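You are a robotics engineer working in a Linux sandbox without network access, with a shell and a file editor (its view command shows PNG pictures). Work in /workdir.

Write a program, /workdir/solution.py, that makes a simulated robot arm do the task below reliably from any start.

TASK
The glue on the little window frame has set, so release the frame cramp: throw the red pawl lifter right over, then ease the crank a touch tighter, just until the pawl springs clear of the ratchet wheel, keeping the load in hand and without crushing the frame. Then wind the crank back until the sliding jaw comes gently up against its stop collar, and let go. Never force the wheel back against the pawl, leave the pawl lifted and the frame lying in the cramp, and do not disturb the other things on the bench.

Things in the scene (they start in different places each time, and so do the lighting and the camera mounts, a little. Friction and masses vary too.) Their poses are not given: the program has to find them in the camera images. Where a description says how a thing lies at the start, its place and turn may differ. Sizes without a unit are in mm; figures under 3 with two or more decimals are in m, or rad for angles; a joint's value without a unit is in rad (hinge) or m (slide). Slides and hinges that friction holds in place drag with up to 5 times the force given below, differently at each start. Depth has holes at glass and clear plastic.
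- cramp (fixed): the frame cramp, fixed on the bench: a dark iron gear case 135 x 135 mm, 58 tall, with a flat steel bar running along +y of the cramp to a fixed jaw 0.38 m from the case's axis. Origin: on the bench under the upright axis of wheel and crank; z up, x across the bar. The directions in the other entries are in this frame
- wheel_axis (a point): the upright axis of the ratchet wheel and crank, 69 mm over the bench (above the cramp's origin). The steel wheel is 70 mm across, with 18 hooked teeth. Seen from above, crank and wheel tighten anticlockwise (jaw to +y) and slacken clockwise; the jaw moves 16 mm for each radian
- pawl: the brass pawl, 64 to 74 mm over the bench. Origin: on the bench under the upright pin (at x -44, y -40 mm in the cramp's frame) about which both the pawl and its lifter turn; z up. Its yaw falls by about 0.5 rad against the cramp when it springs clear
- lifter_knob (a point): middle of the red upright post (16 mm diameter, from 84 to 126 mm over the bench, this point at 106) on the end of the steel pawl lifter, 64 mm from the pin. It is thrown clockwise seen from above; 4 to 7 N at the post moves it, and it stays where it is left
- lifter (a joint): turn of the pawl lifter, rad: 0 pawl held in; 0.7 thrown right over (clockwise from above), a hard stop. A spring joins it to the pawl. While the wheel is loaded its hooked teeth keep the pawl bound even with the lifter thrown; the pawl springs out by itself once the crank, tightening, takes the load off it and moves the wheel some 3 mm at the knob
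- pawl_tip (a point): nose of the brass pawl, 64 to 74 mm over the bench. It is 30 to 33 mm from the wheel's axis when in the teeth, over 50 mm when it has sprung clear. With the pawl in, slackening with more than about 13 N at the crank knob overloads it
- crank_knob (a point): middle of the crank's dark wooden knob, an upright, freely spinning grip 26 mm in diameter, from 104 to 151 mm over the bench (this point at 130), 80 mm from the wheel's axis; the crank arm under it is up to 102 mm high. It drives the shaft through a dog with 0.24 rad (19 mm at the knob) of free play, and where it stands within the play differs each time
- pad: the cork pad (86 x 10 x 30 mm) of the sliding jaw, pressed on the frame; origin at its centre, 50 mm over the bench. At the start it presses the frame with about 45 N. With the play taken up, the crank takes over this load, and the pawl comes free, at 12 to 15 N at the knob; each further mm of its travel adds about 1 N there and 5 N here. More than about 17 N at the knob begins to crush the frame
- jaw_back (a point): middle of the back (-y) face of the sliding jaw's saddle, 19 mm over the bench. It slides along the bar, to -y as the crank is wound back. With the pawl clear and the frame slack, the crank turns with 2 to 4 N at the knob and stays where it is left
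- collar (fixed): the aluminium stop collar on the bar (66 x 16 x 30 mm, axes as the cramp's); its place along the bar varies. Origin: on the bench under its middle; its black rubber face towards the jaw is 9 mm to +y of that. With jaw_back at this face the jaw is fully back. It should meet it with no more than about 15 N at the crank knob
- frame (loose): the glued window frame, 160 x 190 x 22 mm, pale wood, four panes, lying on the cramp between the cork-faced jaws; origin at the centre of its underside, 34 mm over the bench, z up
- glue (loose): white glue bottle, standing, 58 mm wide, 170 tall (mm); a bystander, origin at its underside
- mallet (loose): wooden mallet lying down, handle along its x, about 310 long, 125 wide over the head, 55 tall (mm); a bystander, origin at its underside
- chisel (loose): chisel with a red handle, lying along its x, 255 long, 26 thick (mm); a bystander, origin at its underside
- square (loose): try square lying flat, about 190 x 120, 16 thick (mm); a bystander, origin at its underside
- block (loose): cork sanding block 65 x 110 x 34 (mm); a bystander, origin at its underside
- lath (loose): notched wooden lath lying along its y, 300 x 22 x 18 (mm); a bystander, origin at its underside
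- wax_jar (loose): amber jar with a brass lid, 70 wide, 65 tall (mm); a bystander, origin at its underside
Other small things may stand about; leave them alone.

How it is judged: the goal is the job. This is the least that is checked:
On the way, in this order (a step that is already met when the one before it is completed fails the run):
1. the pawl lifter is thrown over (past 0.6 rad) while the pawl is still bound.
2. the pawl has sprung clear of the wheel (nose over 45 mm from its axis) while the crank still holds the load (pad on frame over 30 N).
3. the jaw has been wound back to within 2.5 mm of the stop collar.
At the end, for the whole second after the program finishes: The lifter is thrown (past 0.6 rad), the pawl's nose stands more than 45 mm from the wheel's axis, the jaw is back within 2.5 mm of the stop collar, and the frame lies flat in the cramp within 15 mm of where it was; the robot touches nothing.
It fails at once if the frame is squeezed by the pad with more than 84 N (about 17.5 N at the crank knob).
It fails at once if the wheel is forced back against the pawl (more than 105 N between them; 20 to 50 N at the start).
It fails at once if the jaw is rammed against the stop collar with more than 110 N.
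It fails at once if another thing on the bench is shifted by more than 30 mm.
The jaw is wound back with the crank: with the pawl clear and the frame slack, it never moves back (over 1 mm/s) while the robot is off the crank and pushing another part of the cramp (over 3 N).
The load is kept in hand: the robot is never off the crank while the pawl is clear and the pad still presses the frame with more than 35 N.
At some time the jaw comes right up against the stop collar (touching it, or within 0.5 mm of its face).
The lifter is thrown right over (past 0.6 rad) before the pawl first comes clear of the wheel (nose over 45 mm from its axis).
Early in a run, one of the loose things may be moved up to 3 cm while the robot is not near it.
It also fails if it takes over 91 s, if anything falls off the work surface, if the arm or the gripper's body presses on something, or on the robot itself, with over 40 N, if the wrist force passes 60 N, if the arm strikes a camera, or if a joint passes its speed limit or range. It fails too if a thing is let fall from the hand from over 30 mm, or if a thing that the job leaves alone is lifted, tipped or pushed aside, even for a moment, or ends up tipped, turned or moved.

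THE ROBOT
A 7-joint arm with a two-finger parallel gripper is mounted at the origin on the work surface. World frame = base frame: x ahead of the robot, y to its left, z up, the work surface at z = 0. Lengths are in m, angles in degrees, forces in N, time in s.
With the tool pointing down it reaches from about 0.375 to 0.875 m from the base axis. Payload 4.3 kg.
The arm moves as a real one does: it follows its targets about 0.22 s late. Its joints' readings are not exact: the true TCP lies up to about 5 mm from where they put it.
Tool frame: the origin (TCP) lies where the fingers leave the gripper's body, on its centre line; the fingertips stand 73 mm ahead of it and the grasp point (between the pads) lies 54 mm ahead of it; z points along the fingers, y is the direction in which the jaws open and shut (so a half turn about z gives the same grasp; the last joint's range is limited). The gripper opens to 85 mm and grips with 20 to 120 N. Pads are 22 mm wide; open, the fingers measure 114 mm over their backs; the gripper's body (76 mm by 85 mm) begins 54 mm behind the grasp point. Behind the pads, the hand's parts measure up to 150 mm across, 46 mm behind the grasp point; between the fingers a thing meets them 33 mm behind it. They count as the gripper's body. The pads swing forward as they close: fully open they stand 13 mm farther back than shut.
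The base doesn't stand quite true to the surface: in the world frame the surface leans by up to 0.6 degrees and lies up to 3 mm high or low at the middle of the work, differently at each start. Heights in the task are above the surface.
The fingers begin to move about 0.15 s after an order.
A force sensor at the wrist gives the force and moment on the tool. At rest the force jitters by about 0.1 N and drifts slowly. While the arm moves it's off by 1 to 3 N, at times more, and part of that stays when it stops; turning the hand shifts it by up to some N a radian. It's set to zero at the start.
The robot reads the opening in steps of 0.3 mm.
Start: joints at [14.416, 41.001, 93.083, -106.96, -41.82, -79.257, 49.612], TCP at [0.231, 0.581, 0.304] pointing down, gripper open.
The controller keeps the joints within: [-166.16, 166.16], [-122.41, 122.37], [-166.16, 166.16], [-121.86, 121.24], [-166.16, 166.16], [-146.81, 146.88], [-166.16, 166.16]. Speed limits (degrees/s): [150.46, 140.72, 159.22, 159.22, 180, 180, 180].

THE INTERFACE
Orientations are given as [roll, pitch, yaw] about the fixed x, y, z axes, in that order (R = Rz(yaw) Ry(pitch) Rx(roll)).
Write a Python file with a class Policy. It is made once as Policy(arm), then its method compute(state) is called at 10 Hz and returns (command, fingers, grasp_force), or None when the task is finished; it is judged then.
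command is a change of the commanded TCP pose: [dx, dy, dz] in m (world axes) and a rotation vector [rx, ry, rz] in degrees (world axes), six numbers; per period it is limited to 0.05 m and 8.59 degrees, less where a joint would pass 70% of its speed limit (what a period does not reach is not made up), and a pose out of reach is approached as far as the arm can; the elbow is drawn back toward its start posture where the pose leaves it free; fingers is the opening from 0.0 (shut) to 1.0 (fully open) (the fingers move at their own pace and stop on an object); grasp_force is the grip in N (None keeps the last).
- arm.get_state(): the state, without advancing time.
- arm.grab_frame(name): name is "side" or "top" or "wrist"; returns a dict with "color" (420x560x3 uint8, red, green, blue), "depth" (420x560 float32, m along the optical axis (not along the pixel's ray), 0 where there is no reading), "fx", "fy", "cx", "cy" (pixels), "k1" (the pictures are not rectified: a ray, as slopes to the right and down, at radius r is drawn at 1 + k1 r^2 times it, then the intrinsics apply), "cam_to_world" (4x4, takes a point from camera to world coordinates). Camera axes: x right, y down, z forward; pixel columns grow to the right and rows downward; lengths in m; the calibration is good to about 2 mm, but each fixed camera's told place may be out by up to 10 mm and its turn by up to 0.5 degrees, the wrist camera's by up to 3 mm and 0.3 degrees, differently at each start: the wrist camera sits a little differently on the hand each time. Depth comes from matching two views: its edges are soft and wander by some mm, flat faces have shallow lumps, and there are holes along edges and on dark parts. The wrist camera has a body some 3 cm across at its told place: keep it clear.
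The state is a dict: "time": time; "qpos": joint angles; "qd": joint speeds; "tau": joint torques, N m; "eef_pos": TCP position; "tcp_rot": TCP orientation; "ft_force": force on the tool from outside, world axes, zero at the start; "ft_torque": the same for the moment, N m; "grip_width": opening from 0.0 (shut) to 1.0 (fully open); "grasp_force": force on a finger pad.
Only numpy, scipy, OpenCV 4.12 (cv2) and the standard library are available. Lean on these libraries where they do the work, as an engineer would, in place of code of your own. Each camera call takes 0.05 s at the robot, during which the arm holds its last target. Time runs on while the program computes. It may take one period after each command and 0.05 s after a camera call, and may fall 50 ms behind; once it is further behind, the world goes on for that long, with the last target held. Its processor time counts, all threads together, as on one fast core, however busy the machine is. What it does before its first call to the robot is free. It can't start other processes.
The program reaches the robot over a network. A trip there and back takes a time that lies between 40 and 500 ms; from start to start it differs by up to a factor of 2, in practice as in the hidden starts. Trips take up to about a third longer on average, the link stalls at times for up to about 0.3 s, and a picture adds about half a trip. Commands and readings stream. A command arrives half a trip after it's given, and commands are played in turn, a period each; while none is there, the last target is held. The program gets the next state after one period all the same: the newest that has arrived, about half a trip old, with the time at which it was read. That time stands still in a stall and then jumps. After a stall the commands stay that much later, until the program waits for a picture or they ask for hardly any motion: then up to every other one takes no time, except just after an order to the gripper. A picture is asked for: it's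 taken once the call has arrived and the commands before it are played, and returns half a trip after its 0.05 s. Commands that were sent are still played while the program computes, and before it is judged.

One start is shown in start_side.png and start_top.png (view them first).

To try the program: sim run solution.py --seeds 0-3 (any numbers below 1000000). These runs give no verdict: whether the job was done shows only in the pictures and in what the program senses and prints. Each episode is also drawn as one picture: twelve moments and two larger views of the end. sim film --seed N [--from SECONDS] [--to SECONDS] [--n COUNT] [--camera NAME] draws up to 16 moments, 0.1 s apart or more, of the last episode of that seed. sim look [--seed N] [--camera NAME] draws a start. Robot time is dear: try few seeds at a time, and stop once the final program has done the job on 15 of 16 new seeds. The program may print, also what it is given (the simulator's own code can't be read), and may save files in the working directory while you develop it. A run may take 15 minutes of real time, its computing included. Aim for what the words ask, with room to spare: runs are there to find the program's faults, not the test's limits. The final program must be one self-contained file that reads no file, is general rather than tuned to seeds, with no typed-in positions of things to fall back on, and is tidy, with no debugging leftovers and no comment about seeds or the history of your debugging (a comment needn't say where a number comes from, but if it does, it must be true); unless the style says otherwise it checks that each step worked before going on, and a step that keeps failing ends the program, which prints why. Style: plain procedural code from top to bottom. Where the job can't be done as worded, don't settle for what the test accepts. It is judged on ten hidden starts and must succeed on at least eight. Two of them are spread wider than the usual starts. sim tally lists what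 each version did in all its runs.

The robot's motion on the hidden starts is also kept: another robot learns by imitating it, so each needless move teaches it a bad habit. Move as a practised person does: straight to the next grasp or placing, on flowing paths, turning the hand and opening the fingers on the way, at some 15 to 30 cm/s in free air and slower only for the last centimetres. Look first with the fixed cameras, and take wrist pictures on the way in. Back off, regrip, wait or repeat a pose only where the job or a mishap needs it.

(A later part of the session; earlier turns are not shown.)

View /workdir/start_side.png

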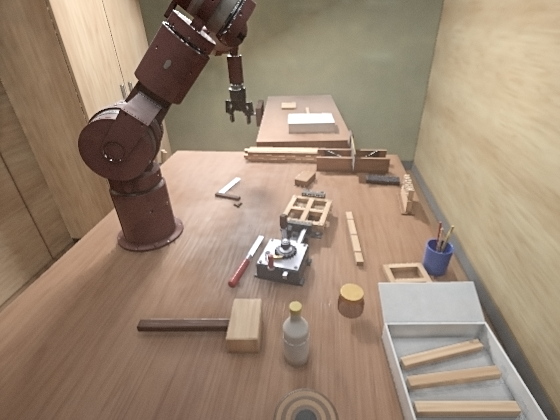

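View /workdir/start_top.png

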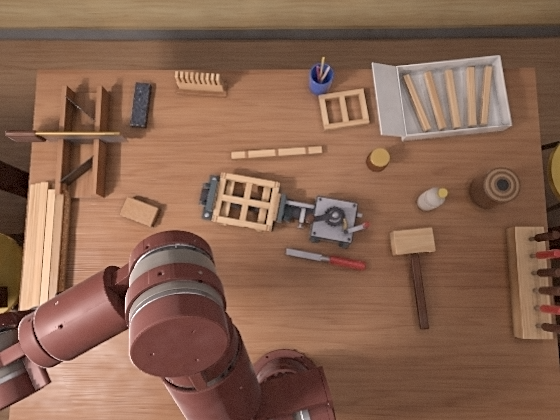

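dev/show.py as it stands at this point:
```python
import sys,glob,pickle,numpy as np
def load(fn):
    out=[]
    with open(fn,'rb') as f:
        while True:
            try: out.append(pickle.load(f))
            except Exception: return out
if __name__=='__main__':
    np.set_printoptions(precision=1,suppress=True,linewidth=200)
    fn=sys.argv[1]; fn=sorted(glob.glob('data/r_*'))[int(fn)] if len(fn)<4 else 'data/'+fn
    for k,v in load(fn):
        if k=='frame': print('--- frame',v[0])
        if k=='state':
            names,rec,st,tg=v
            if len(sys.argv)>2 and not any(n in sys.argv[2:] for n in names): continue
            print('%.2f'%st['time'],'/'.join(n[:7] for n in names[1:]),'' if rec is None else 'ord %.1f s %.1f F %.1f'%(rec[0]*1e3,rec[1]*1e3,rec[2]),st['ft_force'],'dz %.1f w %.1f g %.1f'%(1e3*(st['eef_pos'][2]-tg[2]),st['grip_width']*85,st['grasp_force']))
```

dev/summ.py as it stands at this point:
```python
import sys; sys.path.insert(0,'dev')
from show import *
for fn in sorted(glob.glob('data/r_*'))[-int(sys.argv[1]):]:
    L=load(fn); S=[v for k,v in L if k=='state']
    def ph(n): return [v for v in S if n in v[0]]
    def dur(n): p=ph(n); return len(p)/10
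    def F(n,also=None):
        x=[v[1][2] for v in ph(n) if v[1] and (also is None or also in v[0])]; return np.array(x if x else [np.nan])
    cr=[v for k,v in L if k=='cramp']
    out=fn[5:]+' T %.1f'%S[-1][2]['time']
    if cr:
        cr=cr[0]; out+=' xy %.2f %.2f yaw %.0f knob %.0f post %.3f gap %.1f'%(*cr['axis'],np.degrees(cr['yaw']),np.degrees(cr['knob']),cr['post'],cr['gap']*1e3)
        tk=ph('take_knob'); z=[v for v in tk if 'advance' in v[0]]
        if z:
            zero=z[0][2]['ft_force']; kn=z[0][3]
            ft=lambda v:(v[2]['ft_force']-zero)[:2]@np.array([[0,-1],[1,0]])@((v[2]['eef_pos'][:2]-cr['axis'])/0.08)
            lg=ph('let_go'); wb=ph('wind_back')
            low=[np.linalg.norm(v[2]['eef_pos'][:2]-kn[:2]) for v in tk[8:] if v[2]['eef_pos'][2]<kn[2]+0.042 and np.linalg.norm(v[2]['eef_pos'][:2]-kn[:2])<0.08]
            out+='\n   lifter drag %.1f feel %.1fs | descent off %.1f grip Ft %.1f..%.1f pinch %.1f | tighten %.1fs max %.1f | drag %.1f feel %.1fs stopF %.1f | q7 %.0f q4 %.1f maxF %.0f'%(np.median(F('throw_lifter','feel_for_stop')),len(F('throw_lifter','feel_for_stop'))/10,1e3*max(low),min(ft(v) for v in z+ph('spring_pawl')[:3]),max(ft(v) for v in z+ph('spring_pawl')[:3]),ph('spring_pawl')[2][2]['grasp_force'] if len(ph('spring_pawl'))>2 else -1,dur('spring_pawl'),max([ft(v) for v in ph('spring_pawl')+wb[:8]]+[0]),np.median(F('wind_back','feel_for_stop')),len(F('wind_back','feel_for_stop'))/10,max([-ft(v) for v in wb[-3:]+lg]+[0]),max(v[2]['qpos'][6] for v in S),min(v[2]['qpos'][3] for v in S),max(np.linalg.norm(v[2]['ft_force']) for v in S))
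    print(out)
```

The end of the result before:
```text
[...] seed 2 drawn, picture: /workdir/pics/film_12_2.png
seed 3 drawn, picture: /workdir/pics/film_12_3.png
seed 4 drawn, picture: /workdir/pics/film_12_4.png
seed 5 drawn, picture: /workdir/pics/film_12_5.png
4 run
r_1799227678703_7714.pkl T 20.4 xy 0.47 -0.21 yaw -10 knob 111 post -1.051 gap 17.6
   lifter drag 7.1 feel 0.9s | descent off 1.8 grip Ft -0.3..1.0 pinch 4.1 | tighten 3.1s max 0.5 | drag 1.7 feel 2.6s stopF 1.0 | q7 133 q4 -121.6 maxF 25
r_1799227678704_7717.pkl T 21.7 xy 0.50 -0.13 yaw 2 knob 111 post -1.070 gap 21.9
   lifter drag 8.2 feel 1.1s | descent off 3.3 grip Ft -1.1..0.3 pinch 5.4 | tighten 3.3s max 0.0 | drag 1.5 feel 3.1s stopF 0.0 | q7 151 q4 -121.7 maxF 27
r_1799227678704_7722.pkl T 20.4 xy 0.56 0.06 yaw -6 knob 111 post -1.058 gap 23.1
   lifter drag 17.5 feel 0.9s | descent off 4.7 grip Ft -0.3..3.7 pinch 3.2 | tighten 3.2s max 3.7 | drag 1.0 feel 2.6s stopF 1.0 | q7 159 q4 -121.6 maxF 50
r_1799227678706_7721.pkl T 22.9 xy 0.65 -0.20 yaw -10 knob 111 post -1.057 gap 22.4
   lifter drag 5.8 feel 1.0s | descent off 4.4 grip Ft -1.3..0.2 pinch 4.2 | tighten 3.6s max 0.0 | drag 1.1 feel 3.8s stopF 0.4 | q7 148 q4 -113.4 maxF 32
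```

```bash
cd /workdir; sed -i 's/np.array(\[\[0,-1\],\[1,0\]\])/np.array([[0,1],[-1,0]])/' dev/summ.py; python3 dev/summ.py 4; python3 dev/show.py r_1799227678704_7722.pkl throw_lifter take_knob spring_pawl wind_back let_go | cut -c1-130;  python3 dev/show.py r_1799227678706_7721.pkl spring_pawl wind_back let_go| cut -c1-130
```

```text
r_1799227678703_7714.pkl T 20.4 xy 0.47 -0.21 yaw -10 knob 111 post -1.051 gap 17.6
   lifter drag 7.1 feel 0.9s | descent off 1.8 grip Ft -1.0..0.3 pinch 4.1 | tighten 3.1s max 17.0 | drag 1.7 feel 2.6s stopF 11.7 | q7 133 q4 -121.6 maxF 25
r_1799227678704_7717.pkl T 21.7 xy 0.50 -0.13 yaw 2 knob 111 post -1.070 gap 21.9
   lifter drag 8.2 feel 1.1s | descent off 3.3 grip Ft -0.3..1.1 pinch 5.4 | tighten 3.3s max 16.5 | drag 1.5 feel 3.1s stopF 12.1 | q7 151 q4 -121.7 maxF 27
r_1799227678704_7722.pkl T 20.4 xy 0.56 0.06 yaw -6 knob 111 post -1.058 gap 23.1
   lifter drag 17.5 feel 0.9s | descent off 4.7 grip Ft -3.7..0.3 pinch 3.2 | tighten 3.2s max 17.5 | drag 1.0 feel 2.6s stopF 16.2 | q7 159 q4 -121.6 maxF 50
r_1799227678706_7721.pkl T 22.9 xy 0.65 -0.20 yaw -10 knob 111 post -1.057 gap 22.4
   lifter drag 5.8 feel 1.0s | descent off 4.4 grip Ft -0.2..1.3 pinch 4.2 | tighten 3.6s max 17.2 | drag 1.1 feel 3.8s stopF 9.1 | q7 148 q4 -113.4 maxF 32
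--- frame top
--- frame wrist
--- frame wrist
4.03 do_what/throw_l/glide  [ 0.7 -0.2  0.1] dz 2.9 w 2.9 g 0.0
4.13 do_what/throw_l/glide  [ 0.3  0.1 -0.1] dz 8.1 w 2.9 g 0.0
4.24 do_what/throw_l/glide  [1. 0. 0.] dz 16.5 w 2.9 g 0.0
4.34 do_what/throw_l/glide  [0.9 0.3 1.1] dz 28.5 w 2.9 g 0.0
4.44 do_what/throw_l/glide  [1.3 1.6 1. ] dz 43.1 w 2.9 g 0.0
4.54 do_what/throw_l/glide  [-1.  -0.4  0.1] dz 54.5 w 2.9 g 0.0
4.63 do_what/throw_l/glide  [ 1.9  1.1 -0.5] dz 62.4 w 2.9 g 0.0
4.74 do_what/throw_l/glide  [0.6 2.2 2.1] dz 63.5 w 2.9 g 0.0
4.84 do_what/throw_l/glide  [-1.3  1.1 -0.5] dz 60.9 w 2.9 g 0.0
4.93 do_what/throw_l/glide  [-0.5  0.9 -0.9] dz 56.5 w 2.9 g 0.0
5.03 do_what/throw_l/glide  [ 1.   1.1 -0.5] dz 48.4 w 2.9 g 0.0
5.13 do_what/throw_l/glide  [ 2.1 -0.   0.5] dz 37.3 w 2.9 g 0.0
5.23 do_what/throw_l/run_up_/advance  [ 0.8 -0.   0.1] dz 24.4 w 2.9 g 0.0
5.33 do_what/throw_l/run_up_/advance ord 4.0 s -9.2 F 0.6 [ 1.1  0.7 -1.2] dz 13.7 w 2.9 g 0.0
5.43 do_what/throw_l/run_up_/advance ord 10.0 s -6.8 F -0.6 [ 0.3 -0.4 -0.9] dz 6.1 w 2.9 g 0.0
5.54 do_what/throw_l/run_up_/advance ord 16.0 s -3.9 F 0.7 [ 1.4  0.4 -1. ] dz 0.6 w 2.9 g 0.0
5.63 do_what/throw_l/run_up_/advance ord 22.0 s 0.5 F -0.8 [-0.  -0.2 -0.8] dz -1.7 w 2.9 g 0.0
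5.74 do_what/throw_l/run_up_/advance ord 28.0 s 5.4 F 15.7 [13.4 11.8 -8.6] dz -1.7 w 2.9 g 7.6
5.83 do_what/throw_l/run_up_/advance ord 33.7 s 10.1 F 15.5 [ 14.6   8.4 -12.7] dz -1.3 w 2.9 g 7.9
5.94 do_what/throw_l/run_up_/advance ord 38.3 s 16.4 F 14.5 [ 14.    8.7 -14.5] dz -1.1 w 2.9 g 8.0
6.03 do_what/throw_l/run_up_/advance ord 42.0 s 21.6 F 16.3 [ 16.6   7.2 -14.2] dz -1.2 w 2.9 g 8.1
6.13 do_what/throw_l/run_up_/advance ord 44.7 s 27.2 F 16.7 [ 17.6   7.6 -16.3] dz -1.2 w 2.9 g 8.2
6.23 do_what/throw_l/run_up_/advance ord 46.4 s 32.4 F 15.5 [ 16.9   6.4 -13.9] dz -1.0 w 2.9 g 8.2
6.34 do_what/throw_l/run_up_/advance ord 46.6 s 37.1 F 17.0 [ 18.6   3.3 -14.7] dz -0.8 w 2.9 g 8.3
6.44 do_what/throw_l/feel_fo/creep/advance ord 47.1 s 40.5 F 17.3 [ 19.1   2.6 -15.4] dz -0.7 w 2.9 g 8.4
6.54 do_what/throw_l/feel_fo/creep/advance ord 47.6 s 43.0 F 17.6 [ 19.3   1.3 -15.8] dz -0.6 w 2.9 g 8.4
6.64 do_what/throw_l/feel_fo/creep/advance ord 48.1 s 44.4 F 17.5 [ 19.3   0.9 -15.5] dz -0.6 w 2.9 g 8.4
6.73 do_what/throw_l/feel_fo/creep/advance ord 48.6 s 45.1 F 17.5 [ 18.4  -2.2 -13.8] dz -0.6 w 2.9 g 8.6
6.83 do_what/throw_l/feel_fo/creep/advance ord 49.1 s 45.7 F 17.8 [ 18.8  -2.  -12.1] dz -0.7 w 2.9 g 8.6
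6.93 do_what/throw_l/feel_fo/creep/advance ord 49.6 s 46.2 F 17.4 [ 18.8  -0.8 -11.5] dz -0.7 w 2.9 g 8.5
7.03 do_what/throw_l/feel_fo/creep/advance ord 50.1 s 46.7 F 17.8 [ 19.2  -0.8 -12. ] dz -0.7 w 2.9 g 8.5
7.14 do_what/throw_l/feel_fo/creep/advance ord 50.6 s 47.2 F 17.2 [ 18.5  -1.1 -12.1] dz -0.7 w 2.9 g 8.5
7.24 do_what/throw_l/feel_fo/creep/advance ord 50.7 s 47.4 F 23.5 [ 24.3  -4.  -13.8] dz -0.7 w 2.9 g 11.5
7.34 do_what/throw_l/advance ord 48.7 s 47.6 F 28.4 [ 28.9  -5.4 -16.1] dz -0.6 w 2.9 g 14.1
7.43 do_what/throw_l/advance ord 44.7 s 47.8 F 33.4 [ 33.5  -7.4 -18.1] dz -0.5 w 2.9 g 16.3
7.53 do_what/take_kn  [ 36.6  -7.5 -20.2] dz -5.5 w 2.9 g 17.8
7.64 do_what/take_kn  [ 38.1  -6.4 -20.6] dz -15.4 w 2.9 g 18.2
7.73 do_what/take_kn  [ 27.2 -18.4 -25.2] dz -29.6 w 2.9 g 15.0
7.84 do_what/take_kn  [ 32.1 -17.8 -34.2] dz -46.0 w 2.9 g 17.5
7.94 do_what/take_kn  [ 21.5  -7.  -20.3] dz -58.9 w 2.9 g 10.3
8.03 do_what/take_kn  [ 17.2  -6.  -16.2] dz -62.8 w 2.9 g 8.5
8.14 do_what/take_kn  [ 7.8 -4.6 -6.3] dz -54.1 w 2.9 g 3.0
8.24 do_what/take_kn  [ 1.4 -0.2 -1.1] dz -41.7 w 2.9 g 0.0
8.33 do_what/take_kn  [ 1.5 -0.3  0.5] dz -29.0 w 10.1 g 0.0
8.44 do_what/take_kn  [ 1.4 -0.7  0.1] dz -15.4 w 26.3 g 0.0
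8.53 do_what/take_kn  [ 1.1 -0.2 -0.2] dz -4.6 w 39.9 g 0.0
8.64 do_what/take_kn  [1.6 1.3 0.2] dz 11.1 w 48.0 g 0.0
8.73 do_what/take_kn  [ 4.3 -1.  -0.1] dz 28.0 w 48.0 g 0.0
8.83 do_what/take_kn  [2.  0.6 1.3] dz 40.0 w 48.0 g 0.0
8.94 do_what/take_kn  [1.5 0.8 2.2] dz 44.7 w 48.0 g 0.0
9.03 do_what/take_kn  [ 0.1 -0.6  0.1] dz 43.8 w 48.0 g 0.0
9.12 do_what/take_kn  [0.  1.3 1.3] dz 39.1 w 48.0 g 0.0
9.23 do_what/take_kn  [ 0.5 -0.4  0.1] dz 29.1 w 48.0 g 0.0
9.34 do_what/take_kn  [2.1 0.8 0.1] dz 17.4 w 48.0 g 0.0
9.43 do_what/take_kn/come_to  [ 0.1 -0.1 -0.9] dz 10.7 w 48.0 g 0.0
9.53 do_what/take_kn/come_to  [ 0.8 -1.1 -0.9] dz 5.1 w 48.0 g 0.0
9.63 do_what/take_kn/come_to  [ 1.  -0.7  0.2] dz 2.6 w 48.0 g 0.0
9.74 do_what/take_kn/come_to  [ 1.3 -0.9  0. ] dz 1.6 w 48.0 g 0.0
9.83 do_what/take_kn/advance  [ 0.9 -0.7  0.3] dz 1.5 w 48.0 g 0.0
9.93 do_what/take_kn/advance ord 0.0 s -0.4 F 0.2 [ 1.  -0.5  0.2] dz 1.4 w 48.0 g 0.0
10.04 do_what/take_kn/advance ord 0.0 s -0.3 F -0.0 [ 0.9 -0.8  0.4] dz 1.0 w 48.0 g 0.0
10.12 do_what/take_kn/advance ord 0.0 s -0.2 F 0.3 [ 1.1 -0.6  0. ] dz 0.7 w 43.5 g 0.0
10.23 do_what/spring_/creep/advance ord 1.2 s -0.1 F -3.7 [-2.1 -3.6  1.9] dz 0.5 w 27.3 g 1.1
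10.34 do_what/spring_/creep/advance ord 2.4 s -0.0 F -0.8 [ 0.3 -1.7  2.6] dz 0.4 w 25.6 g 3.2
10.43 do_what/spring_/creep/advance ord 3.6 s -0.0 F -0.9 [ 0.2 -1.7  2.5] dz 0.4 w 25.6 g 3.2
10.54 do_what/spring_/creep/advance ord 4.7 s 0.2 F 1.3 [ 2.1 -0.3  6.6] dz 0.2 w 25.6 g 3.5
10.63 do_what/spring_/creep/advance ord 5.7 s 1.2 F 1.7 [2.1 0.9 6.3] dz -0.5 w 25.6 g 3.4
10.74 do_what/spring_/creep/advance ord 6.9 s 3.2 F 1.7 [ 3.  -1.9  6.9] dz -1.6 w 25.6 g 4.1
10.83 do_what/spring_/creep/advance ord 8.1 s 4.5 F 1.2 [ 3.3 -3.9  6.8] dz -2.1 w 25.6 g 4.6
10.94 do_what/spring_/creep/advance ord 9.3 s 5.6 F 1.2 [ 3.5 -4.5  5. ] dz -2.1 w 25.6 g 4.5
11.04 do_what/spring_/creep/advance ord 10.5 s 6.6 F 1.3 [ 3.7 -4.4  0.6] dz -2.0 w 25.6 g 4.2
11.13 do_what/spring_/creep/advance ord 11.7 s 7.7 F 1.5 [ 3.3 -2.8 -6. ] dz -1.7 w 25.6 g 3.7
11.23 do_what/spring_/creep/advance ord 12.9 s 8.5 F 1.5 [ 2.6 -1.  -6.4] dz -1.0 w 25.6 g 3.4
11.33 do_what/spring_/creep/advance ord 13.8 s 9.3 F 1.5 [ 1.6  1.3 -6. ] dz -0.2 w 25.6 g 3.2
11.43 do_what/spring_/creep/advance ord 14.7 s 10.2 F 1.0 [ 0.1  3.5 -4.9] dz 0.2 w 25.6 g 3.4
11.53 do_what/spring_/creep/advance ord 15.7 s 11.2 F 4.3 [ 2.9  5.2 -7.3] dz 0.3 w 25.6 g 4.2
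11.64 do_what/spring_/creep/advance ord 16.6 s 12.1 F 7.3 [ 5.8  6.  -7.7] dz 0.4 w 25.6 g 4.7
11.72 do_what/spring_/creep/advance ord 17.4 s 12.7 F 8.5 [ 6.8  6.5 -9.2] dz 0.4 w 25.6 g 5.1
11.83 do_what/spring_/creep/advance ord 18.2 s 13.4 F 10.2 [ 7.9  8.1 -9.7] dz 0.5 w 25.6 g 5.7
11.94 do_what/spring_/creep/advance ord 18.5 s 14.2 F 11.5 [  8.9   8.8 -10.6] dz 0.5 w 25.6 g 6.1
12.03 do_what/spring_/creep/advance ord 18.7 s 15.0 F 11.7 [  9.   9. -10.] dz 0.5 w 25.6 g 6.4
12.14 do_what/spring_/creep/advance ord 18.9 s 15.8 F 12.6 [  9.4  10.  -10.3] dz 0.5 w 25.6 g 6.7
12.24 do_what/spring_/creep/advance ord 19.1 s 16.4 F 13.0 [  9.8  10.1 -10.6] dz 0.5 w 25.6 g 6.9
--- frame wrist
12.33 do_what/spring_/creep/advance ord 19.3 s 16.8 F 12.8 [  9.3  10.4 -10.9] dz 0.5 w 25.6 g 7.0
12.61 do_what/spring_/creep/advance ord 19.5 s 17.3 F 13.2 [  9.7  10.6 -11. ] dz 0.5 w 25.6 g 7.2
--- frame wrist
12.72 do_what/spring_/creep/advance ord 19.7 s 17.4 F 13.4 [  9.8  10.6 -10.9] dz 0.5 w 25.6 g 7.2
12.99 do_what/spring_/creep/advance ord 19.9 s 17.6 F 13.8 [ 10.1  11.  -11.4] dz 0.5 w 25.6 g 7.6
13.09 do_what/spring_/creep/advance ord 20.1 s 17.6 F 14.5 [ 10.7  11.5 -11.7] dz 0.6 w 25.6 g 7.8
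13.20 do_what/spring_/creep/advance ord 20.3 s 17.7 F 14.8 [ 10.8  11.8 -12. ] dz 0.6 w 25.6 g 8.0
13.29 do_what/spring_/creep/advance ord 20.5 s 17.8 F 15.2 [ 11.1  12.1 -11.7] dz 0.6 w 25.6 g 8.3
13.40 do_what/spring_/creep/advance ord 20.7 s 17.9 F 16.0 [ 11.7  12.6 -12.1] dz 0.6 w 25.6 g 8.7
13.50 do_what/spring_/creep/advance ord 20.9 s 18.0 F 16.3 [ 12.   12.6 -12.6] dz 0.6 w 25.6 g 8.8
13.58 do_what/spring_/creep/advance ord 21.1 s 18.1 F 16.3 [ 11.9  12.8 -12.6] dz 0.6 w 25.6 g 8.9
13.69 do_what/spring_/creep/advance ord 21.3 s 18.3 F 16.5 [ 12.1  12.8 -12.8] dz 0.6 w 25.6 g 9.0
--- frame wrist
13.78 do_what/wind_ba/advance  [ 12.2  12.9 -12.5] dz 0.6 w 25.6 g 9.1
14.07 do_what/wind_ba/run_up_/advance ord 1.5 s 2.4 F -17.0 [ 12.3  13.3 -12.8] dz 0.6 w 25.6 g 9.3
14.18 do_what/wind_ba/run_up_/advance ord 4.5 s 2.3 F -17.1 [ 12.3  13.5 -12.9] dz 0.6 w 25.6 g 9.3
14.28 do_what/wind_ba/run_up_/advance ord 9.0 s 2.3 F -17.1 [ 12.4  13.4 -12.9] dz 0.6 w 25.6 g 9.3
14.38 do_what/wind_ba/run_up_/advance ord 15.0 s 2.3 F -17.2 [ 12.6  13.3 -13.2] dz 0.6 w 25.6 g 9.3
14.48 do_what/wind_ba/run_up_/advance ord 22.0 s 2.5 F -13.7 [ 10.2  10.6 -15.4] dz 0.7 w 25.6 g 7.9
14.57 do_what/wind_ba/run_up_/advance ord 29.0 s 4.9 F -12.5 [  9.3   9.9 -12.5] dz 1.1 w 25.6 g 6.7
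14.68 do_what/wind_ba/run_up_/advance ord 36.0 s 9.7 F -8.3 [  4.5  11.2 -11.8] dz 1.5 w 25.6 g 7.7
14.78 do_what/wind_ba/run_up_/advance ord 43.0 s 14.7 F -4.1 [ 1.6  8.8 -7.5] dz 1.4 w 25.6 g 7.6
14.88 do_what/wind_ba/run_up_/advance ord 50.0 s 20.8 F 1.2 [-3.1  8.  -1.6] dz 1.3 w 25.6 g 8.0
14.97 do_what/wind_ba/run_up_/advance ord 57.0 s 26.9 F 0.5 [-1.4  7.3 -0.2] dz 1.3 w 25.6 g 8.0
15.07 do_what/wind_ba/run_up_/advance ord 64.0 s 33.7 F 0.9 [-1.3  8.5 -2.7] dz 1.3 w 25.6 g 7.9
15.18 do_what/wind_ba/run_up_/advance ord 71.0 s 41.3 F 2.3 [-1.7  6.  -2.8] dz 1.4 w 25.6 g 7.8
15.26 do_what/wind_ba/run_up_/advance ord 78.0 s 47.0 F 5.4 [-4.4  3.4  1.7] dz 1.4 w 25.6 g 7.9
15.38 do_what/wind_ba/run_up_/advance ord 85.0 s 54.1 F 1.8 [-1.3 -4.4  9.1] dz 1.2 w 25.6 g 8.6
15.47 do_what/wind_ba/run_up_/advance ord 92.0 s 60.1 F 2.6 [-1.3  1.9  8.4] dz 1.3 w 25.6 g 8.5
15.58 do_what/wind_ba/run_up_/advance ord 99.0 s 67.2 F 2.1 [-0.7  1.1  7.2] dz 1.4 w 25.6 g 8.6
15.68 do_what/wind_ba/run_up_/advance ord 106.0 s 72.1 F 1.2 [-0.3 -0.5  8.1] dz 1.5 w 25.6 g 8.6
15.78 do_what/wind_ba/run_up_/advance ord 113.0 s 78.4 F 1.1 [0.5 1.  4. ] dz 1.6 w 25.6 g 8.5
15.88 do_what/wind_ba/run_up_/advance ord 119.5 s 85.2 F 1.0 [0.6 0.9 6.6] dz 1.6 w 25.6 g 8.8
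15.98 do_what/wind_ba/run_up_/advance ord 125.1 s 92.9 F 2.1 [-0.2  1.3  8.3] dz 1.6 w 25.6 g 9.1
16.08 do_what/wind_ba/run_up_/advance ord 129.6 s 100.0 F 0.8 [2.3 2.1 8.9] dz 1.6 w 25.6 g 9.3
16.18 do_what/wind_ba/run_up_/advance ord 133.1 s 106.4 F 1.5 [1.8 2.3 8.2] dz 1.6 w 25.6 g 9.4
16.28 do_what/wind_ba/run_up_/advance ord 135.6 s 113.7 F 0.5 [3.6 2.3 8.1] dz 1.6 w 25.6 g 9.7
16.38 do_what/wind_ba/run_up_/advance ord 137.2 s 119.3 F 1.5 [3.9 3.3 9.2] dz 1.6 w 25.6 g 9.9
16.48 do_what/wind_ba/run_up_/advance ord 137.3 s 124.9 F 0.8 [5.  2.8 8.8] dz 1.5 w 25.6 g 10.0
16.58 do_what/wind_ba/feel_fo/creep/advance ord 137.7 s 129.3 F 1.8 [-0.1  0.7 -3.6] dz 1.7 w 25.6 g 9.6
16.68 do_what/wind_ba/feel_fo/creep/advance ord 138.1 s 132.9 F 0.8 [ -7.6  -4.1 -13.8] dz 2.0 w 25.6 g 10.1
16.77 do_what/wind_ba/feel_fo/creep/advance ord 138.5 s 135.9 F 1.5 [-10.2  -4.2 -13.8] dz 2.1 w 25.6 g 10.6
16.87 do_what/wind_ba/feel_fo/creep/advance ord 138.9 s 137.1 F 0.9 [-10.2  -4.6  -7.3] dz 1.9 w 25.6 g 11.0
16.98 do_what/wind_ba/feel_fo/creep/advance ord 139.3 s 137.6 F 0.9 [ -9.1  -4.  -10.3] dz 2.0 w 25.6 g 10.9
17.07 do_what/wind_ba/feel_fo/creep/advance ord 139.7 s 137.8 F 1.0 [ -9.1  -4.  -11. ] dz 2.1 w 25.6 g 10.8
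17.17 do_what/wind_ba/feel_fo/creep/advance ord 140.1 s 138.3 F 0.7 [ -8.9  -4.1 -10.2] dz 2.1 w 25.6 g 10.9
17.28 do_what/wind_ba/feel_fo/creep/advance ord 140.5 s 138.8 F 1.1 [-9.5 -3.9 -9.5] dz 2.1 w 25.6 g 10.9
17.37 do_what/wind_ba/feel_fo/creep/advance ord 140.9 s 139.1 F 1.2 [-9.8 -3.8 -9.2] dz 2.1 w 25.6 g 11.0
17.48 do_what/wind_ba/feel_fo/creep/advance ord 141.3 s 139.6 F 0.9 [-9.6 -4.  -9.5] dz 2.1 w 25.6 g 11.0
17.57 do_what/wind_ba/feel_fo/creep/advance ord 141.7 s 139.9 F 1.0 [-9.9 -4.  -9.3] dz 2.1 w 25.6 g 11.0
17.67 do_what/wind_ba/feel_fo/creep/advance ord 142.1 s 140.3 F 1.1 [-9.9 -3.8 -9.6] dz 2.1 w 25.6 g 11.0
17.77 do_what/wind_ba/feel_fo/creep/advance ord 142.5 s 140.7 F 1.3 [-9.7 -3.4 -9.7] dz 2.1 w 25.6 g 11.1
17.88 do_what/wind_ba/feel_fo/creep/advance ord 142.9 s 141.2 F 0.8 [-9.6 -3.9 -9.5] dz 2.1 w 25.6 g 11.1
17.98 do_what/wind_ba/feel_fo/creep/advance ord 143.3 s 141.5 F 1.0 [-9.6 -3.6 -9.2] dz 2.1 w 25.6 g 11.1
18.08 do_what/wind_ba/feel_fo/creep/advance ord 143.7 s 141.9 F 1.0 [-9.2 -3.4 -8.8] dz 2.1 w 25.6 g 11.1
18.18 do_what/wind_ba/feel_fo/creep/advance ord 144.1 s 142.3 F 1.2 [-9.2 -3.2 -7.5] dz 2.1 w 25.6 g 11.1
18.28 do_what/wind_ba/feel_fo/creep/advance ord 144.5 s 142.6 F 1.1 [-8.2 -2.9 -6.6] dz 2.1 w 25.6 g 11.1
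18.38 do_what/wind_ba/feel_fo/creep/advance ord 144.9 s 142.6 F 1.2 [-7.7 -2.6 -6.4] dz 2.1 w 25.6 g 11.0
18.48 do_what/wind_ba/feel_fo/creep/advance ord 145.3 s 142.7 F 0.5 [-7.2 -3.2 -6.4] dz 2.1 w 25.6 g 11.0
18.57 do_what/wind_ba/feel_fo/creep/advance ord 145.7 s 142.7 F 0.8 [-7.3 -2.8 -6.5] dz 2.1 w 25.6 g 11.0
18.68 do_what/wind_ba/feel_fo/creep/advance ord 146.1 s 142.7 F 0.9 [-7.4 -2.7 -6.5] dz 2.1 w 25.6 g 11.0
18.77 do_what/wind_ba/feel_fo/creep/advance ord 146.5 s 142.7 F 0.6 [-7.2 -2.9 -6.3] dz 2.1 w 25.6 g 11.0
18.88 do_what/wind_ba/feel_fo/creep/advance ord 146.9 s 142.7 F 1.4 [-7.3 -2.1 -5.8] dz 2.1 w 25.6 g 11.0
18.98 do_what/wind_ba/feel_fo/creep/advance ord 147.3 s 143.2 F 1.9 [-2.3  0.2 -1.4] dz 2.0 w 25.6 g 11.0
19.07 do_what/wind_ba/feel_fo/creep/advance ord 147.4 s 143.8 F 8.8 [2.3 9.  8.5] dz 1.9 w 25.6 g 11.6
19.18 do_what/let_go  [-5.1 13.  10.2] dz 1.8 w 25.6 g 12.3
19.28 do_what/let_go  [-7.5 10.8 15.3] dz 1.6 w 25.6 g 10.9
19.38 do_what/let_go  [-10.5  11.3  17.3] dz 1.5 w 25.6 g 11.2
19.47 do_what/let_go  [-11.4  12.5  18.1] dz 1.4 w 25.6 g 11.8
19.57 do_what/let_go/glide  [ 0.6 -1.3 -0.1] dz -3.7 w 38.9 g 0.0
19.68 do_what/let_go/glide  [ 0.5 -0.8 -0.3] dz -13.9 w 48.0 g 0.0
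19.77 do_what/let_go/glide  [ 0.8 -0.9 -0.1] dz -28.1 w 48.0 g 0.0
19.88 do_what/let_go/glide  [ 0.7 -0.9  0.3] dz -39.7 w 48.0 g 0.0
19.98 do_what/let_go/glide  [ 0.5 -1.9 -0.5] dz -48.1 w 48.0 g 0.0
20.08 do_what/let_go/glide  [-0.9 -2.1 -0. ] dz -48.4 w 48.0 g 0.0
20.18 do_what/let_go/glide  [ 0.3 -1.9 -0.7] dz -39.7 w 48.0 g 0.0
20.27 do_what/let_go/glide  [ 0.4 -0.6 -0.8] dz -27.3 w 48.0 g 0.0
--- frame wrist
--- frame top
--- frame wrist
--- frame wrist
11.18 do_what/spring_/creep/advance ord 1.2 s -0.7 F 0.6 [-0.1  6.3  3.7] dz 0.4 w 25.6 g 4.0
11.28 do_what/spring_/creep/advance ord 2.4 s -0.5 F 1.3 [0.5 6.7 0.6] dz 0.4 w 25.6 g 3.9
11.38 do_what/spring_/creep/advance ord 3.6 s -0.5 F 1.2 [0.3 7.1 1.5] dz 0.4 w 25.6 g 4.2
11.46 do_what/spring_/creep/advance ord 4.4 s -0.3 F 1.7 [0.8 7.2 1.6] dz 0.4 w 25.6 g 4.2
11.57 do_what/spring_/creep/advance ord 5.2 s 0.5 F 1.5 [0.7 6.5 0.6] dz 0.4 w 25.6 g 4.1
11.68 do_what/spring_/creep/advance ord 6.2 s 1.7 F 2.0 [1.2 6.5 1.5] dz 0.4 w 25.6 g 4.1
11.78 do_what/spring_/creep/advance ord 7.2 s 2.7 F 1.8 [0.8 6.8 1.8] dz 0.4 w 25.6 g 4.1
11.88 do_what/spring_/creep/advance ord 8.2 s 3.6 F 0.9 [-0.2  7.   2.8] dz 0.4 w 25.6 g 4.1
11.97 do_what/spring_/creep/advance ord 9.1 s 4.5 F 2.3 [1.1 7.4 2.6] dz 0.4 w 25.6 g 4.1
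12.07 do_what/spring_/creep/advance ord 10.0 s 5.4 F 1.6 [0.2 7.3 2.6] dz 0.4 w 25.6 g 4.1
12.18 do_what/spring_/creep/advance ord 10.9 s 6.4 F 1.3 [-0.2  7.6  3. ] dz 0.4 w 25.6 g 4.1
12.28 do_what/spring_/creep/advance ord 11.9 s 7.3 F 1.9 [0.2 8.  3. ] dz 0.4 w 25.6 g 4.1
12.38 do_what/spring_/creep/advance ord 12.8 s 8.3 F 1.7 [0.3 7.1 3.9] dz 0.5 w 25.6 g 4.3
12.47 do_what/spring_/creep/advance ord 13.7 s 9.2 F 1.3 [-0.3  7.3  3.5] dz 0.5 w 25.6 g 4.3
12.57 do_what/spring_/creep/advance ord 14.6 s 9.9 F 4.3 [2.6 7.7 1.6] dz 0.5 w 25.6 g 4.5
12.68 do_what/spring_/creep/advance ord 15.3 s 10.6 F 6.7 [4.9 8.3 0.2] dz 0.6 w 25.6 g 4.6
12.78 do_what/spring_/creep/advance ord 16.1 s 11.3 F 8.3 [ 6.7  8.  -0.8] dz 0.6 w 25.6 g 4.8
12.88 do_what/spring_/creep/advance ord 16.8 s 12.0 F 10.1 [ 8.   9.5 -1.4] dz 0.6 w 25.6 g 5.4
12.97 do_what/spring_/creep/advance ord 17.1 s 12.6 F 10.8 [ 8.5 10.1 -2. ] dz 0.7 w 25.6 g 5.9
13.07 do_what/spring_/creep/advance ord 17.3 s 13.3 F 11.4 [ 9.  10.5 -2.4] dz 0.7 w 25.6 g 6.2
13.17 do_what/spring_/creep/advance ord 17.5 s 13.9 F 12.0 [ 9.4 10.7 -2.7] dz 0.7 w 25.6 g 6.4
13.28 do_what/spring_/creep/advance ord 17.7 s 14.5 F 12.3 [ 9.4 11.3 -2.3] dz 0.7 w 25.6 g 6.6
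13.38 do_what/spring_/creep/advance ord 17.9 s 14.9 F 12.4 [ 9.4 11.5 -2.2] dz 0.7 w 25.6 g 6.7
--- frame wrist
13.47 do_what/spring_/creep/advance ord 18.1 s 15.1 F 12.7 [ 9.8 11.5 -2.4] dz 0.7 w 25.6 g 6.8
13.77 do_what/spring_/creep/advance ord 18.3 s 15.6 F 12.7 [ 9.7 11.6 -2.7] dz 0.7 w 25.6 g 7.0
13.88 do_what/spring_/creep/advance ord 18.5 s 15.7 F 13.0 [10.  11.8 -2.6] dz 0.7 w 25.6 g 7.0
13.97 do_what/spring_/creep/advance ord 18.7 s 15.8 F 13.1 [ 9.9 12.1 -2.5] dz 0.8 w 25.6 g 7.0
14.06 do_what/spring_/creep/advance ord 18.9 s 15.9 F 13.2 [10.1 12.  -3. ] dz 0.8 w 25.6 g 7.0
--- frame wrist
14.18 do_what/spring_/creep/advance ord 19.1 s 16.1 F 13.5 [10.3 11.9 -2.7] dz 0.8 w 25.6 g 7.1
14.46 do_what/spring_/creep/advance ord 19.3 s 16.4 F 14.3 [10.9 12.4 -3.4] dz 0.8 w 25.6 g 7.7
14.56 do_what/spring_/creep/advance ord 19.5 s 16.5 F 14.8 [11.3 12.8 -3.2] dz 0.8 w 25.6 g 7.9
14.66 do_what/spring_/creep/advance ord 19.7 s 16.5 F 15.0 [11.5 13.  -3.6] dz 0.8 w 25.6 g 8.0
14.76 do_what/spring_/creep/advance ord 19.9 s 16.6 F 15.3 [11.7 13.1 -4. ] dz 0.8 w 25.6 g 8.1
14.86 do_what/spring_/creep/advance ord 20.1 s 16.7 F 15.8 [12.1 13.4 -4.3] dz 0.8 w 25.6 g 8.4
14.96 do_what/spring_/creep/advance ord 20.3 s 16.7 F 16.0 [12.2 13.8 -4.4] dz 0.8 w 25.6 g 8.6
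15.06 do_what/spring_/creep/advance ord 20.5 s 16.9 F 16.1 [12.3 13.8 -4.6] dz 0.8 w 25.6 g 8.6
--- frame wrist
15.16 do_what/wind_ba/advance  [12.6 14.2 -4.6] dz 0.8 w 25.6 g 8.8
15.45 do_what/wind_ba/run_up_/advance ord 1.5 s 2.9 F -16.8 [12.7 14.5 -4.1] dz 0.9 w 25.6 g 9.0
15.54 do_what/wind_ba/run_up_/advance ord 4.5 s 2.9 F -16.8 [12.7 14.3 -4.3] dz 0.9 w 25.6 g 9.0
15.64 do_what/wind_ba/run_up_/advance ord 9.0 s 2.9 F -16.9 [12.7 14.5 -4.2] dz 0.9 w 25.6 g 9.0
15.74 do_what/wind_ba/run_up_/advance ord 15.0 s 2.9 F -16.6 [12.6 14.2 -4.3] dz 1.0 w 25.6 g 9.0
15.85 do_what/wind_ba/run_up_/advance ord 22.0 s 3.0 F -14.5 [11.4 12.  -1.1] dz 0.9 w 25.6 g 8.0
15.95 do_what/wind_ba/run_up_/advance ord 29.0 s 4.4 F -12.7 [ 9.7 11.4  6.1] dz 0.8 w 25.6 g 7.6
15.98 do_what/wind_ba/run_up_/advance ord 36.0 s 5.5 F -10.9 [8.6 9.5 4.9] dz 0.9 w 25.6 g 6.4
16.15 do_what/wind_ba/run_up_/advance ord 43.0 s 14.1 F -5.1 [ 1.7 14.5  3.3] dz 0.9 w 25.6 g 9.3
16.24 do_what/wind_ba/run_up_/advance ord 50.0 s 18.4 F -1.0 [-0.8 10.3  6.6] dz 0.8 w 25.6 g 9.3
16.35 do_what/wind_ba/run_up_/advance ord 57.0 s 22.6 F 1.8 [-3.2 10.2  7.4] dz 0.8 w 25.6 g 9.4
16.45 do_what/wind_ba/run_up_/advance ord 64.0 s 28.3 F 1.1 [-2.  12.4  7.3] dz 0.9 w 25.6 g 9.4
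16.54 do_what/wind_ba/run_up_/advance ord 71.0 s 34.6 F 1.0 [-0.9 11.1  5.4] dz 0.9 w 25.6 g 9.3
16.64 do_what/wind_ba/run_up_/advance ord 78.0 s 41.7 F -0.8 [ 1.8 10.5  4.3] dz 0.9 w 25.6 g 9.4
16.75 do_what/wind_ba/run_up_/advance ord 85.0 s 49.3 F 0.4 [ 1.5 11.4  4.6] dz 0.9 w 25.6 g 9.4
16.83 do_what/wind_ba/run_up_/advance ord 92.0 s 55.2 F 3.0 [-0.2 12.2  5.7] dz 0.9 w 25.6 g 9.4
16.95 do_what/wind_ba/run_up_/advance ord 99.0 s 63.4 F 1.5 [ 2.7 12.3  4.9] dz 0.9 w 25.6 g 9.6
17.05 do_what/wind_ba/run_up_/advance ord 106.0 s 70.5 F 0.7 [ 4.6 12.3  4.3] dz 0.9 w 25.6 g 9.7
17.14 do_what/wind_ba/run_up_/advance ord 113.0 s 77.0 F 1.5 [ 4.4 11.5  3.1] dz 0.9 w 25.6 g 9.9
17.25 do_what/wind_ba/run_up_/advance ord 119.1 s 84.7 F 0.4 [5.9 9.8 3.5] dz 0.9 w 25.6 g 10.1
17.35 do_what/wind_ba/run_up_/advance ord 124.2 s 91.7 F 1.0 [ 7.1 10.9  4.1] dz 0.9 w 25.6 g 10.2
17.45 do_what/wind_ba/run_up_/advance ord 128.3 s 98.8 F 1.0 [7.3 9.5 1.5] dz 0.9 w 25.6 g 10.4
17.54 do_what/wind_ba/run_up_/advance ord 131.4 s 105.3 F 2.5 [ 8.  11.1  3.2] dz 0.8 w 25.6 g 10.5
17.65 do_what/wind_ba/run_up_/advance ord 133.5 s 112.7 F -0.1 [10.3  8.   3.1] dz 0.8 w 25.6 g 10.7
17.75 do_what/wind_ba/run_up_/advance ord 134.3 s 118.7 F -0.0 [12.1  8.2  3.8] dz 0.7 w 25.6 g 10.8
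17.85 do_what/wind_ba/feel_fo/creep/advance ord 134.7 s 123.6 F 0.8 [10.7  7.4  4.1] dz 0.7 w 25.6 g 10.9
17.94 do_what/wind_ba/feel_fo/creep/advance ord 135.1 s 126.9 F 1.1 [11.2  7.5  4.6] dz 0.7 w 25.6 g 10.9
18.04 do_what/wind_ba/feel_fo/creep/advance ord 135.5 s 129.2 F 0.8 [10.6  6.5 10.6] dz 0.5 w 25.6 g 11.1
18.15 do_what/wind_ba/feel_fo/creep/advance ord 135.9 s 130.8 F 1.1 [12.9  7.5 20.5] dz 0.2 w 25.6 g 12.1
18.25 do_what/wind_ba/feel_fo/creep/advance ord 136.3 s 131.8 F 0.5 [10.   5.4 21.2] dz 0.0 w 25.6 g 12.3
18.34 do_what/wind_ba/feel_fo/creep/advance ord 136.7 s 131.7 F -0.8 [ 9.2  3.7 19.3] dz 0.1 w 25.6 g 12.1
18.44 do_what/wind_ba/feel_fo/creep/advance ord 137.1 s 131.9 F 1.0 [ 7.8  5.1 20.3] dz 0.1 w 25.6 g 12.1
18.54 do_what/wind_ba/feel_fo/creep/advance ord 137.5 s 132.4 F 1.1 [ 7.9  5.2 21.1] dz 0.1 w 25.6 g 12.1
18.65 do_what/wind_ba/feel_fo/creep/advance ord 137.9 s 132.9 F 1.1 [ 8.2  5.2 20.6] dz 0.1 w 25.6 g 12.1
18.75 do_what/wind_ba/feel_fo/creep/advance ord 138.3 s 133.3 F 1.0 [ 8.4  5.2 20.5] dz 0.1 w 25.6 g 12.1
18.85 do_what/wind_ba/feel_fo/creep/advance ord 138.7 s 133.7 F 1.1 [ 8.5  5.2 20.3] dz 0.1 w 25.6 g 12.1
18.95 do_what/wind_ba/feel_fo/creep/advance ord 139.1 s 134.1 F 0.8 [ 8.7  5.  20.9] dz 0.1 w 25.6 g 12.2
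19.04 do_what/wind_ba/feel_fo/creep/advance ord 139.5 s 134.4 F 1.1 [ 8.7  5.2 21.2] dz 0.1 w 25.6 g 12.2
19.14 do_what/wind_ba/feel_fo/creep/advance ord 139.9 s 134.8 F 1.0 [ 9.2  5.2 21.4] dz 0.1 w 25.6 g 12.2
19.25 do_what/wind_ba/feel_fo/creep/advance ord 140.3 s 135.1 F 1.1 [ 9.1  5.4 21.9] dz 0.1 w 25.6 g 12.3
19.34 do_what/wind_ba/feel_fo/creep/advance ord 140.7 s 135.4 F 1.0 [ 9.7  5.4 22. ] dz 0.1 w 25.6 g 12.2
19.45 do_what/wind_ba/feel_fo/creep/advance ord 141.1 s 135.8 F 1.5 [ 8.8  5.6 22.1] dz 0.1 w 25.6 g 12.2
19.55 do_what/wind_ba/feel_fo/creep/advance ord 141.5 s 136.3 F 1.2 [ 9.5  5.4 20. ] dz 0.1 w 25.6 g 12.1
19.65 do_what/wind_ba/feel_fo/creep/advance ord 141.9 s 136.8 F 1.1 [ 9.6  5.3 21.1] dz 0.1 w 25.6 g 12.2
19.75 do_what/wind_ba/feel_fo/creep/advance ord 142.3 s 137.2 F 1.1 [ 9.4  5.2 20.6] dz 0.1 w 25.6 g 12.2
19.85 do_what/wind_ba/feel_fo/creep/advance ord 142.7 s 137.6 F 0.8 [ 9.5  4.9 20.6] dz 0.1 w 25.6 g 12.1
19.95 do_what/wind_ba/feel_fo/creep/advance ord 143.1 s 138.0 F 1.1 [ 9.8  5.2 20.6] dz 0.2 w 25.6 g 12.2
20.05 do_what/wind_ba/feel_fo/creep/advance ord 143.5 s 138.4 F 0.9 [10.2  5.1 20.8] dz 0.2 w 25.6 g 12.2
20.15 do_what/wind_ba/feel_fo/creep/advance ord 143.9 s 138.8 F 1.3 [10.2  5.4 20.8] dz 0.2 w 25.6 g 12.2
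20.25 do_what/wind_ba/feel_fo/creep/advance ord 144.3 s 139.2 F 1.2 [10.2  5.3 20.9] dz 0.2 w 25.6 g 12.2
20.34 do_what/wind_ba/feel_fo/creep/advance ord 144.7 s 139.5 F 1.0 [10.   5.  20.9] dz 0.2 w 25.6 g 12.2
20.45 do_what/wind_ba/feel_fo/creep/advance ord 145.1 s 140.0 F 1.0 [10.5  5.1 20.6] dz 0.2 w 25.6 g 12.2
20.54 do_what/wind_ba/feel_fo/creep/advance ord 145.5 s 140.3 F 1.0 [10.5  4.9 20.5] dz 0.2 w 25.6 g 12.2
20.65 do_what/wind_ba/feel_fo/creep/advance ord 145.9 s 140.8 F 1.3 [10.5  5.2 20.7] dz 0.2 w 25.6 g 12.2
20.75 do_what/wind_ba/feel_fo/creep/advance ord 146.3 s 141.1 F 1.1 [10.7  5.  20.4] dz 0.2 w 25.6 g 12.2
20.85 do_what/wind_ba/feel_fo/creep/advance ord 146.7 s 141.6 F 0.9 [10.7  4.8 20.5] dz 0.2 w 25.6 g 12.2
20.94 do_what/wind_ba/feel_fo/creep/advance ord 147.1 s 141.9 F 1.1 [10.6  4.9 20.2] dz 0.2 w 25.6 g 12.2
21.05 do_what/wind_ba/feel_fo/creep/advance ord 147.5 s 142.4 F 1.1 [10.9  4.9 20.1] dz 0.2 w 25.6 g 12.2
21.15 do_what/wind_ba/feel_fo/creep/advance ord 147.9 s 142.8 F 1.2 [10.9  5.  20.7] dz 0.2 w 25.6 g 12.2
21.25 do_what/wind_ba/feel_fo/creep/advance ord 148.3 s 143.2 F 1.3 [10.9  5.  20.5] dz 0.2 w 25.6 g 12.2
21.34 do_what/wind_ba/feel_fo/creep/advance ord 148.7 s 143.5 F 2.1 [11.   5.8 20.2] dz 0.2 w 25.6 g 12.2
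21.45 do_what/wind_ba/feel_fo/creep/advance ord 148.9 s 143.7 F 3.6 [10.3  7.2 21.2] dz 0.2 w 25.6 g 12.2
21.53 do_what/wind_ba/feel_fo/creep/advance ord 149.0 s 143.8 F 4.8 [ 9.4  8.1 21.1] dz 0.2 w 25.6 g 12.2
21.65 do_what/let_go  [ 8.8  9.8 22.1] dz 0.2 w 25.6 g 12.2
21.75 do_what/let_go  [ 7.5 10.6 20.4] dz 0.2 w 25.6 g 12.1
21.85 do_what/let_go  [ 7.6 11.7 21. ] dz 0.1 w 25.6 g 12.1
21.94 do_what/let_go  [ 7.4 11.9 20.5] dz 0.0 w 25.6 g 12.0
22.05 do_what/let_go/glide  [1.4 2.1 0.4] dz -5.4 w 35.0 g 0.0
22.15 do_what/let_go/glide  [1.6 1.2 0. ] dz -16.1 w 47.7 g 0.0
22.24 do_what/let_go/glide  [ 1.7  1.1 -0.4] dz -30.2 w 48.0 g 0.0
22.35 do_what/let_go/glide  [ 1.8  0.8 -0.4] dz -41.0 w 48.0 g 0.0
22.44 do_what/let_go/glide  [ 1.6  1.5 -0.5] dz -48.8 w 48.0 g 0.0
22.55 do_what/let_go/glide  [ 1.9  0.9 -0.9] dz -50.8 w 48.0 g 0.0
22.65 do_what/let_go/glide  [ 1.3  1.3 -0.3] dz -44.5 w 48.0 g 0.0
22.75 do_what/let_go/glide  [-0.1  1.5  1.6] dz -31.5 w 48.0 g 0.0
--- frame wrist
```

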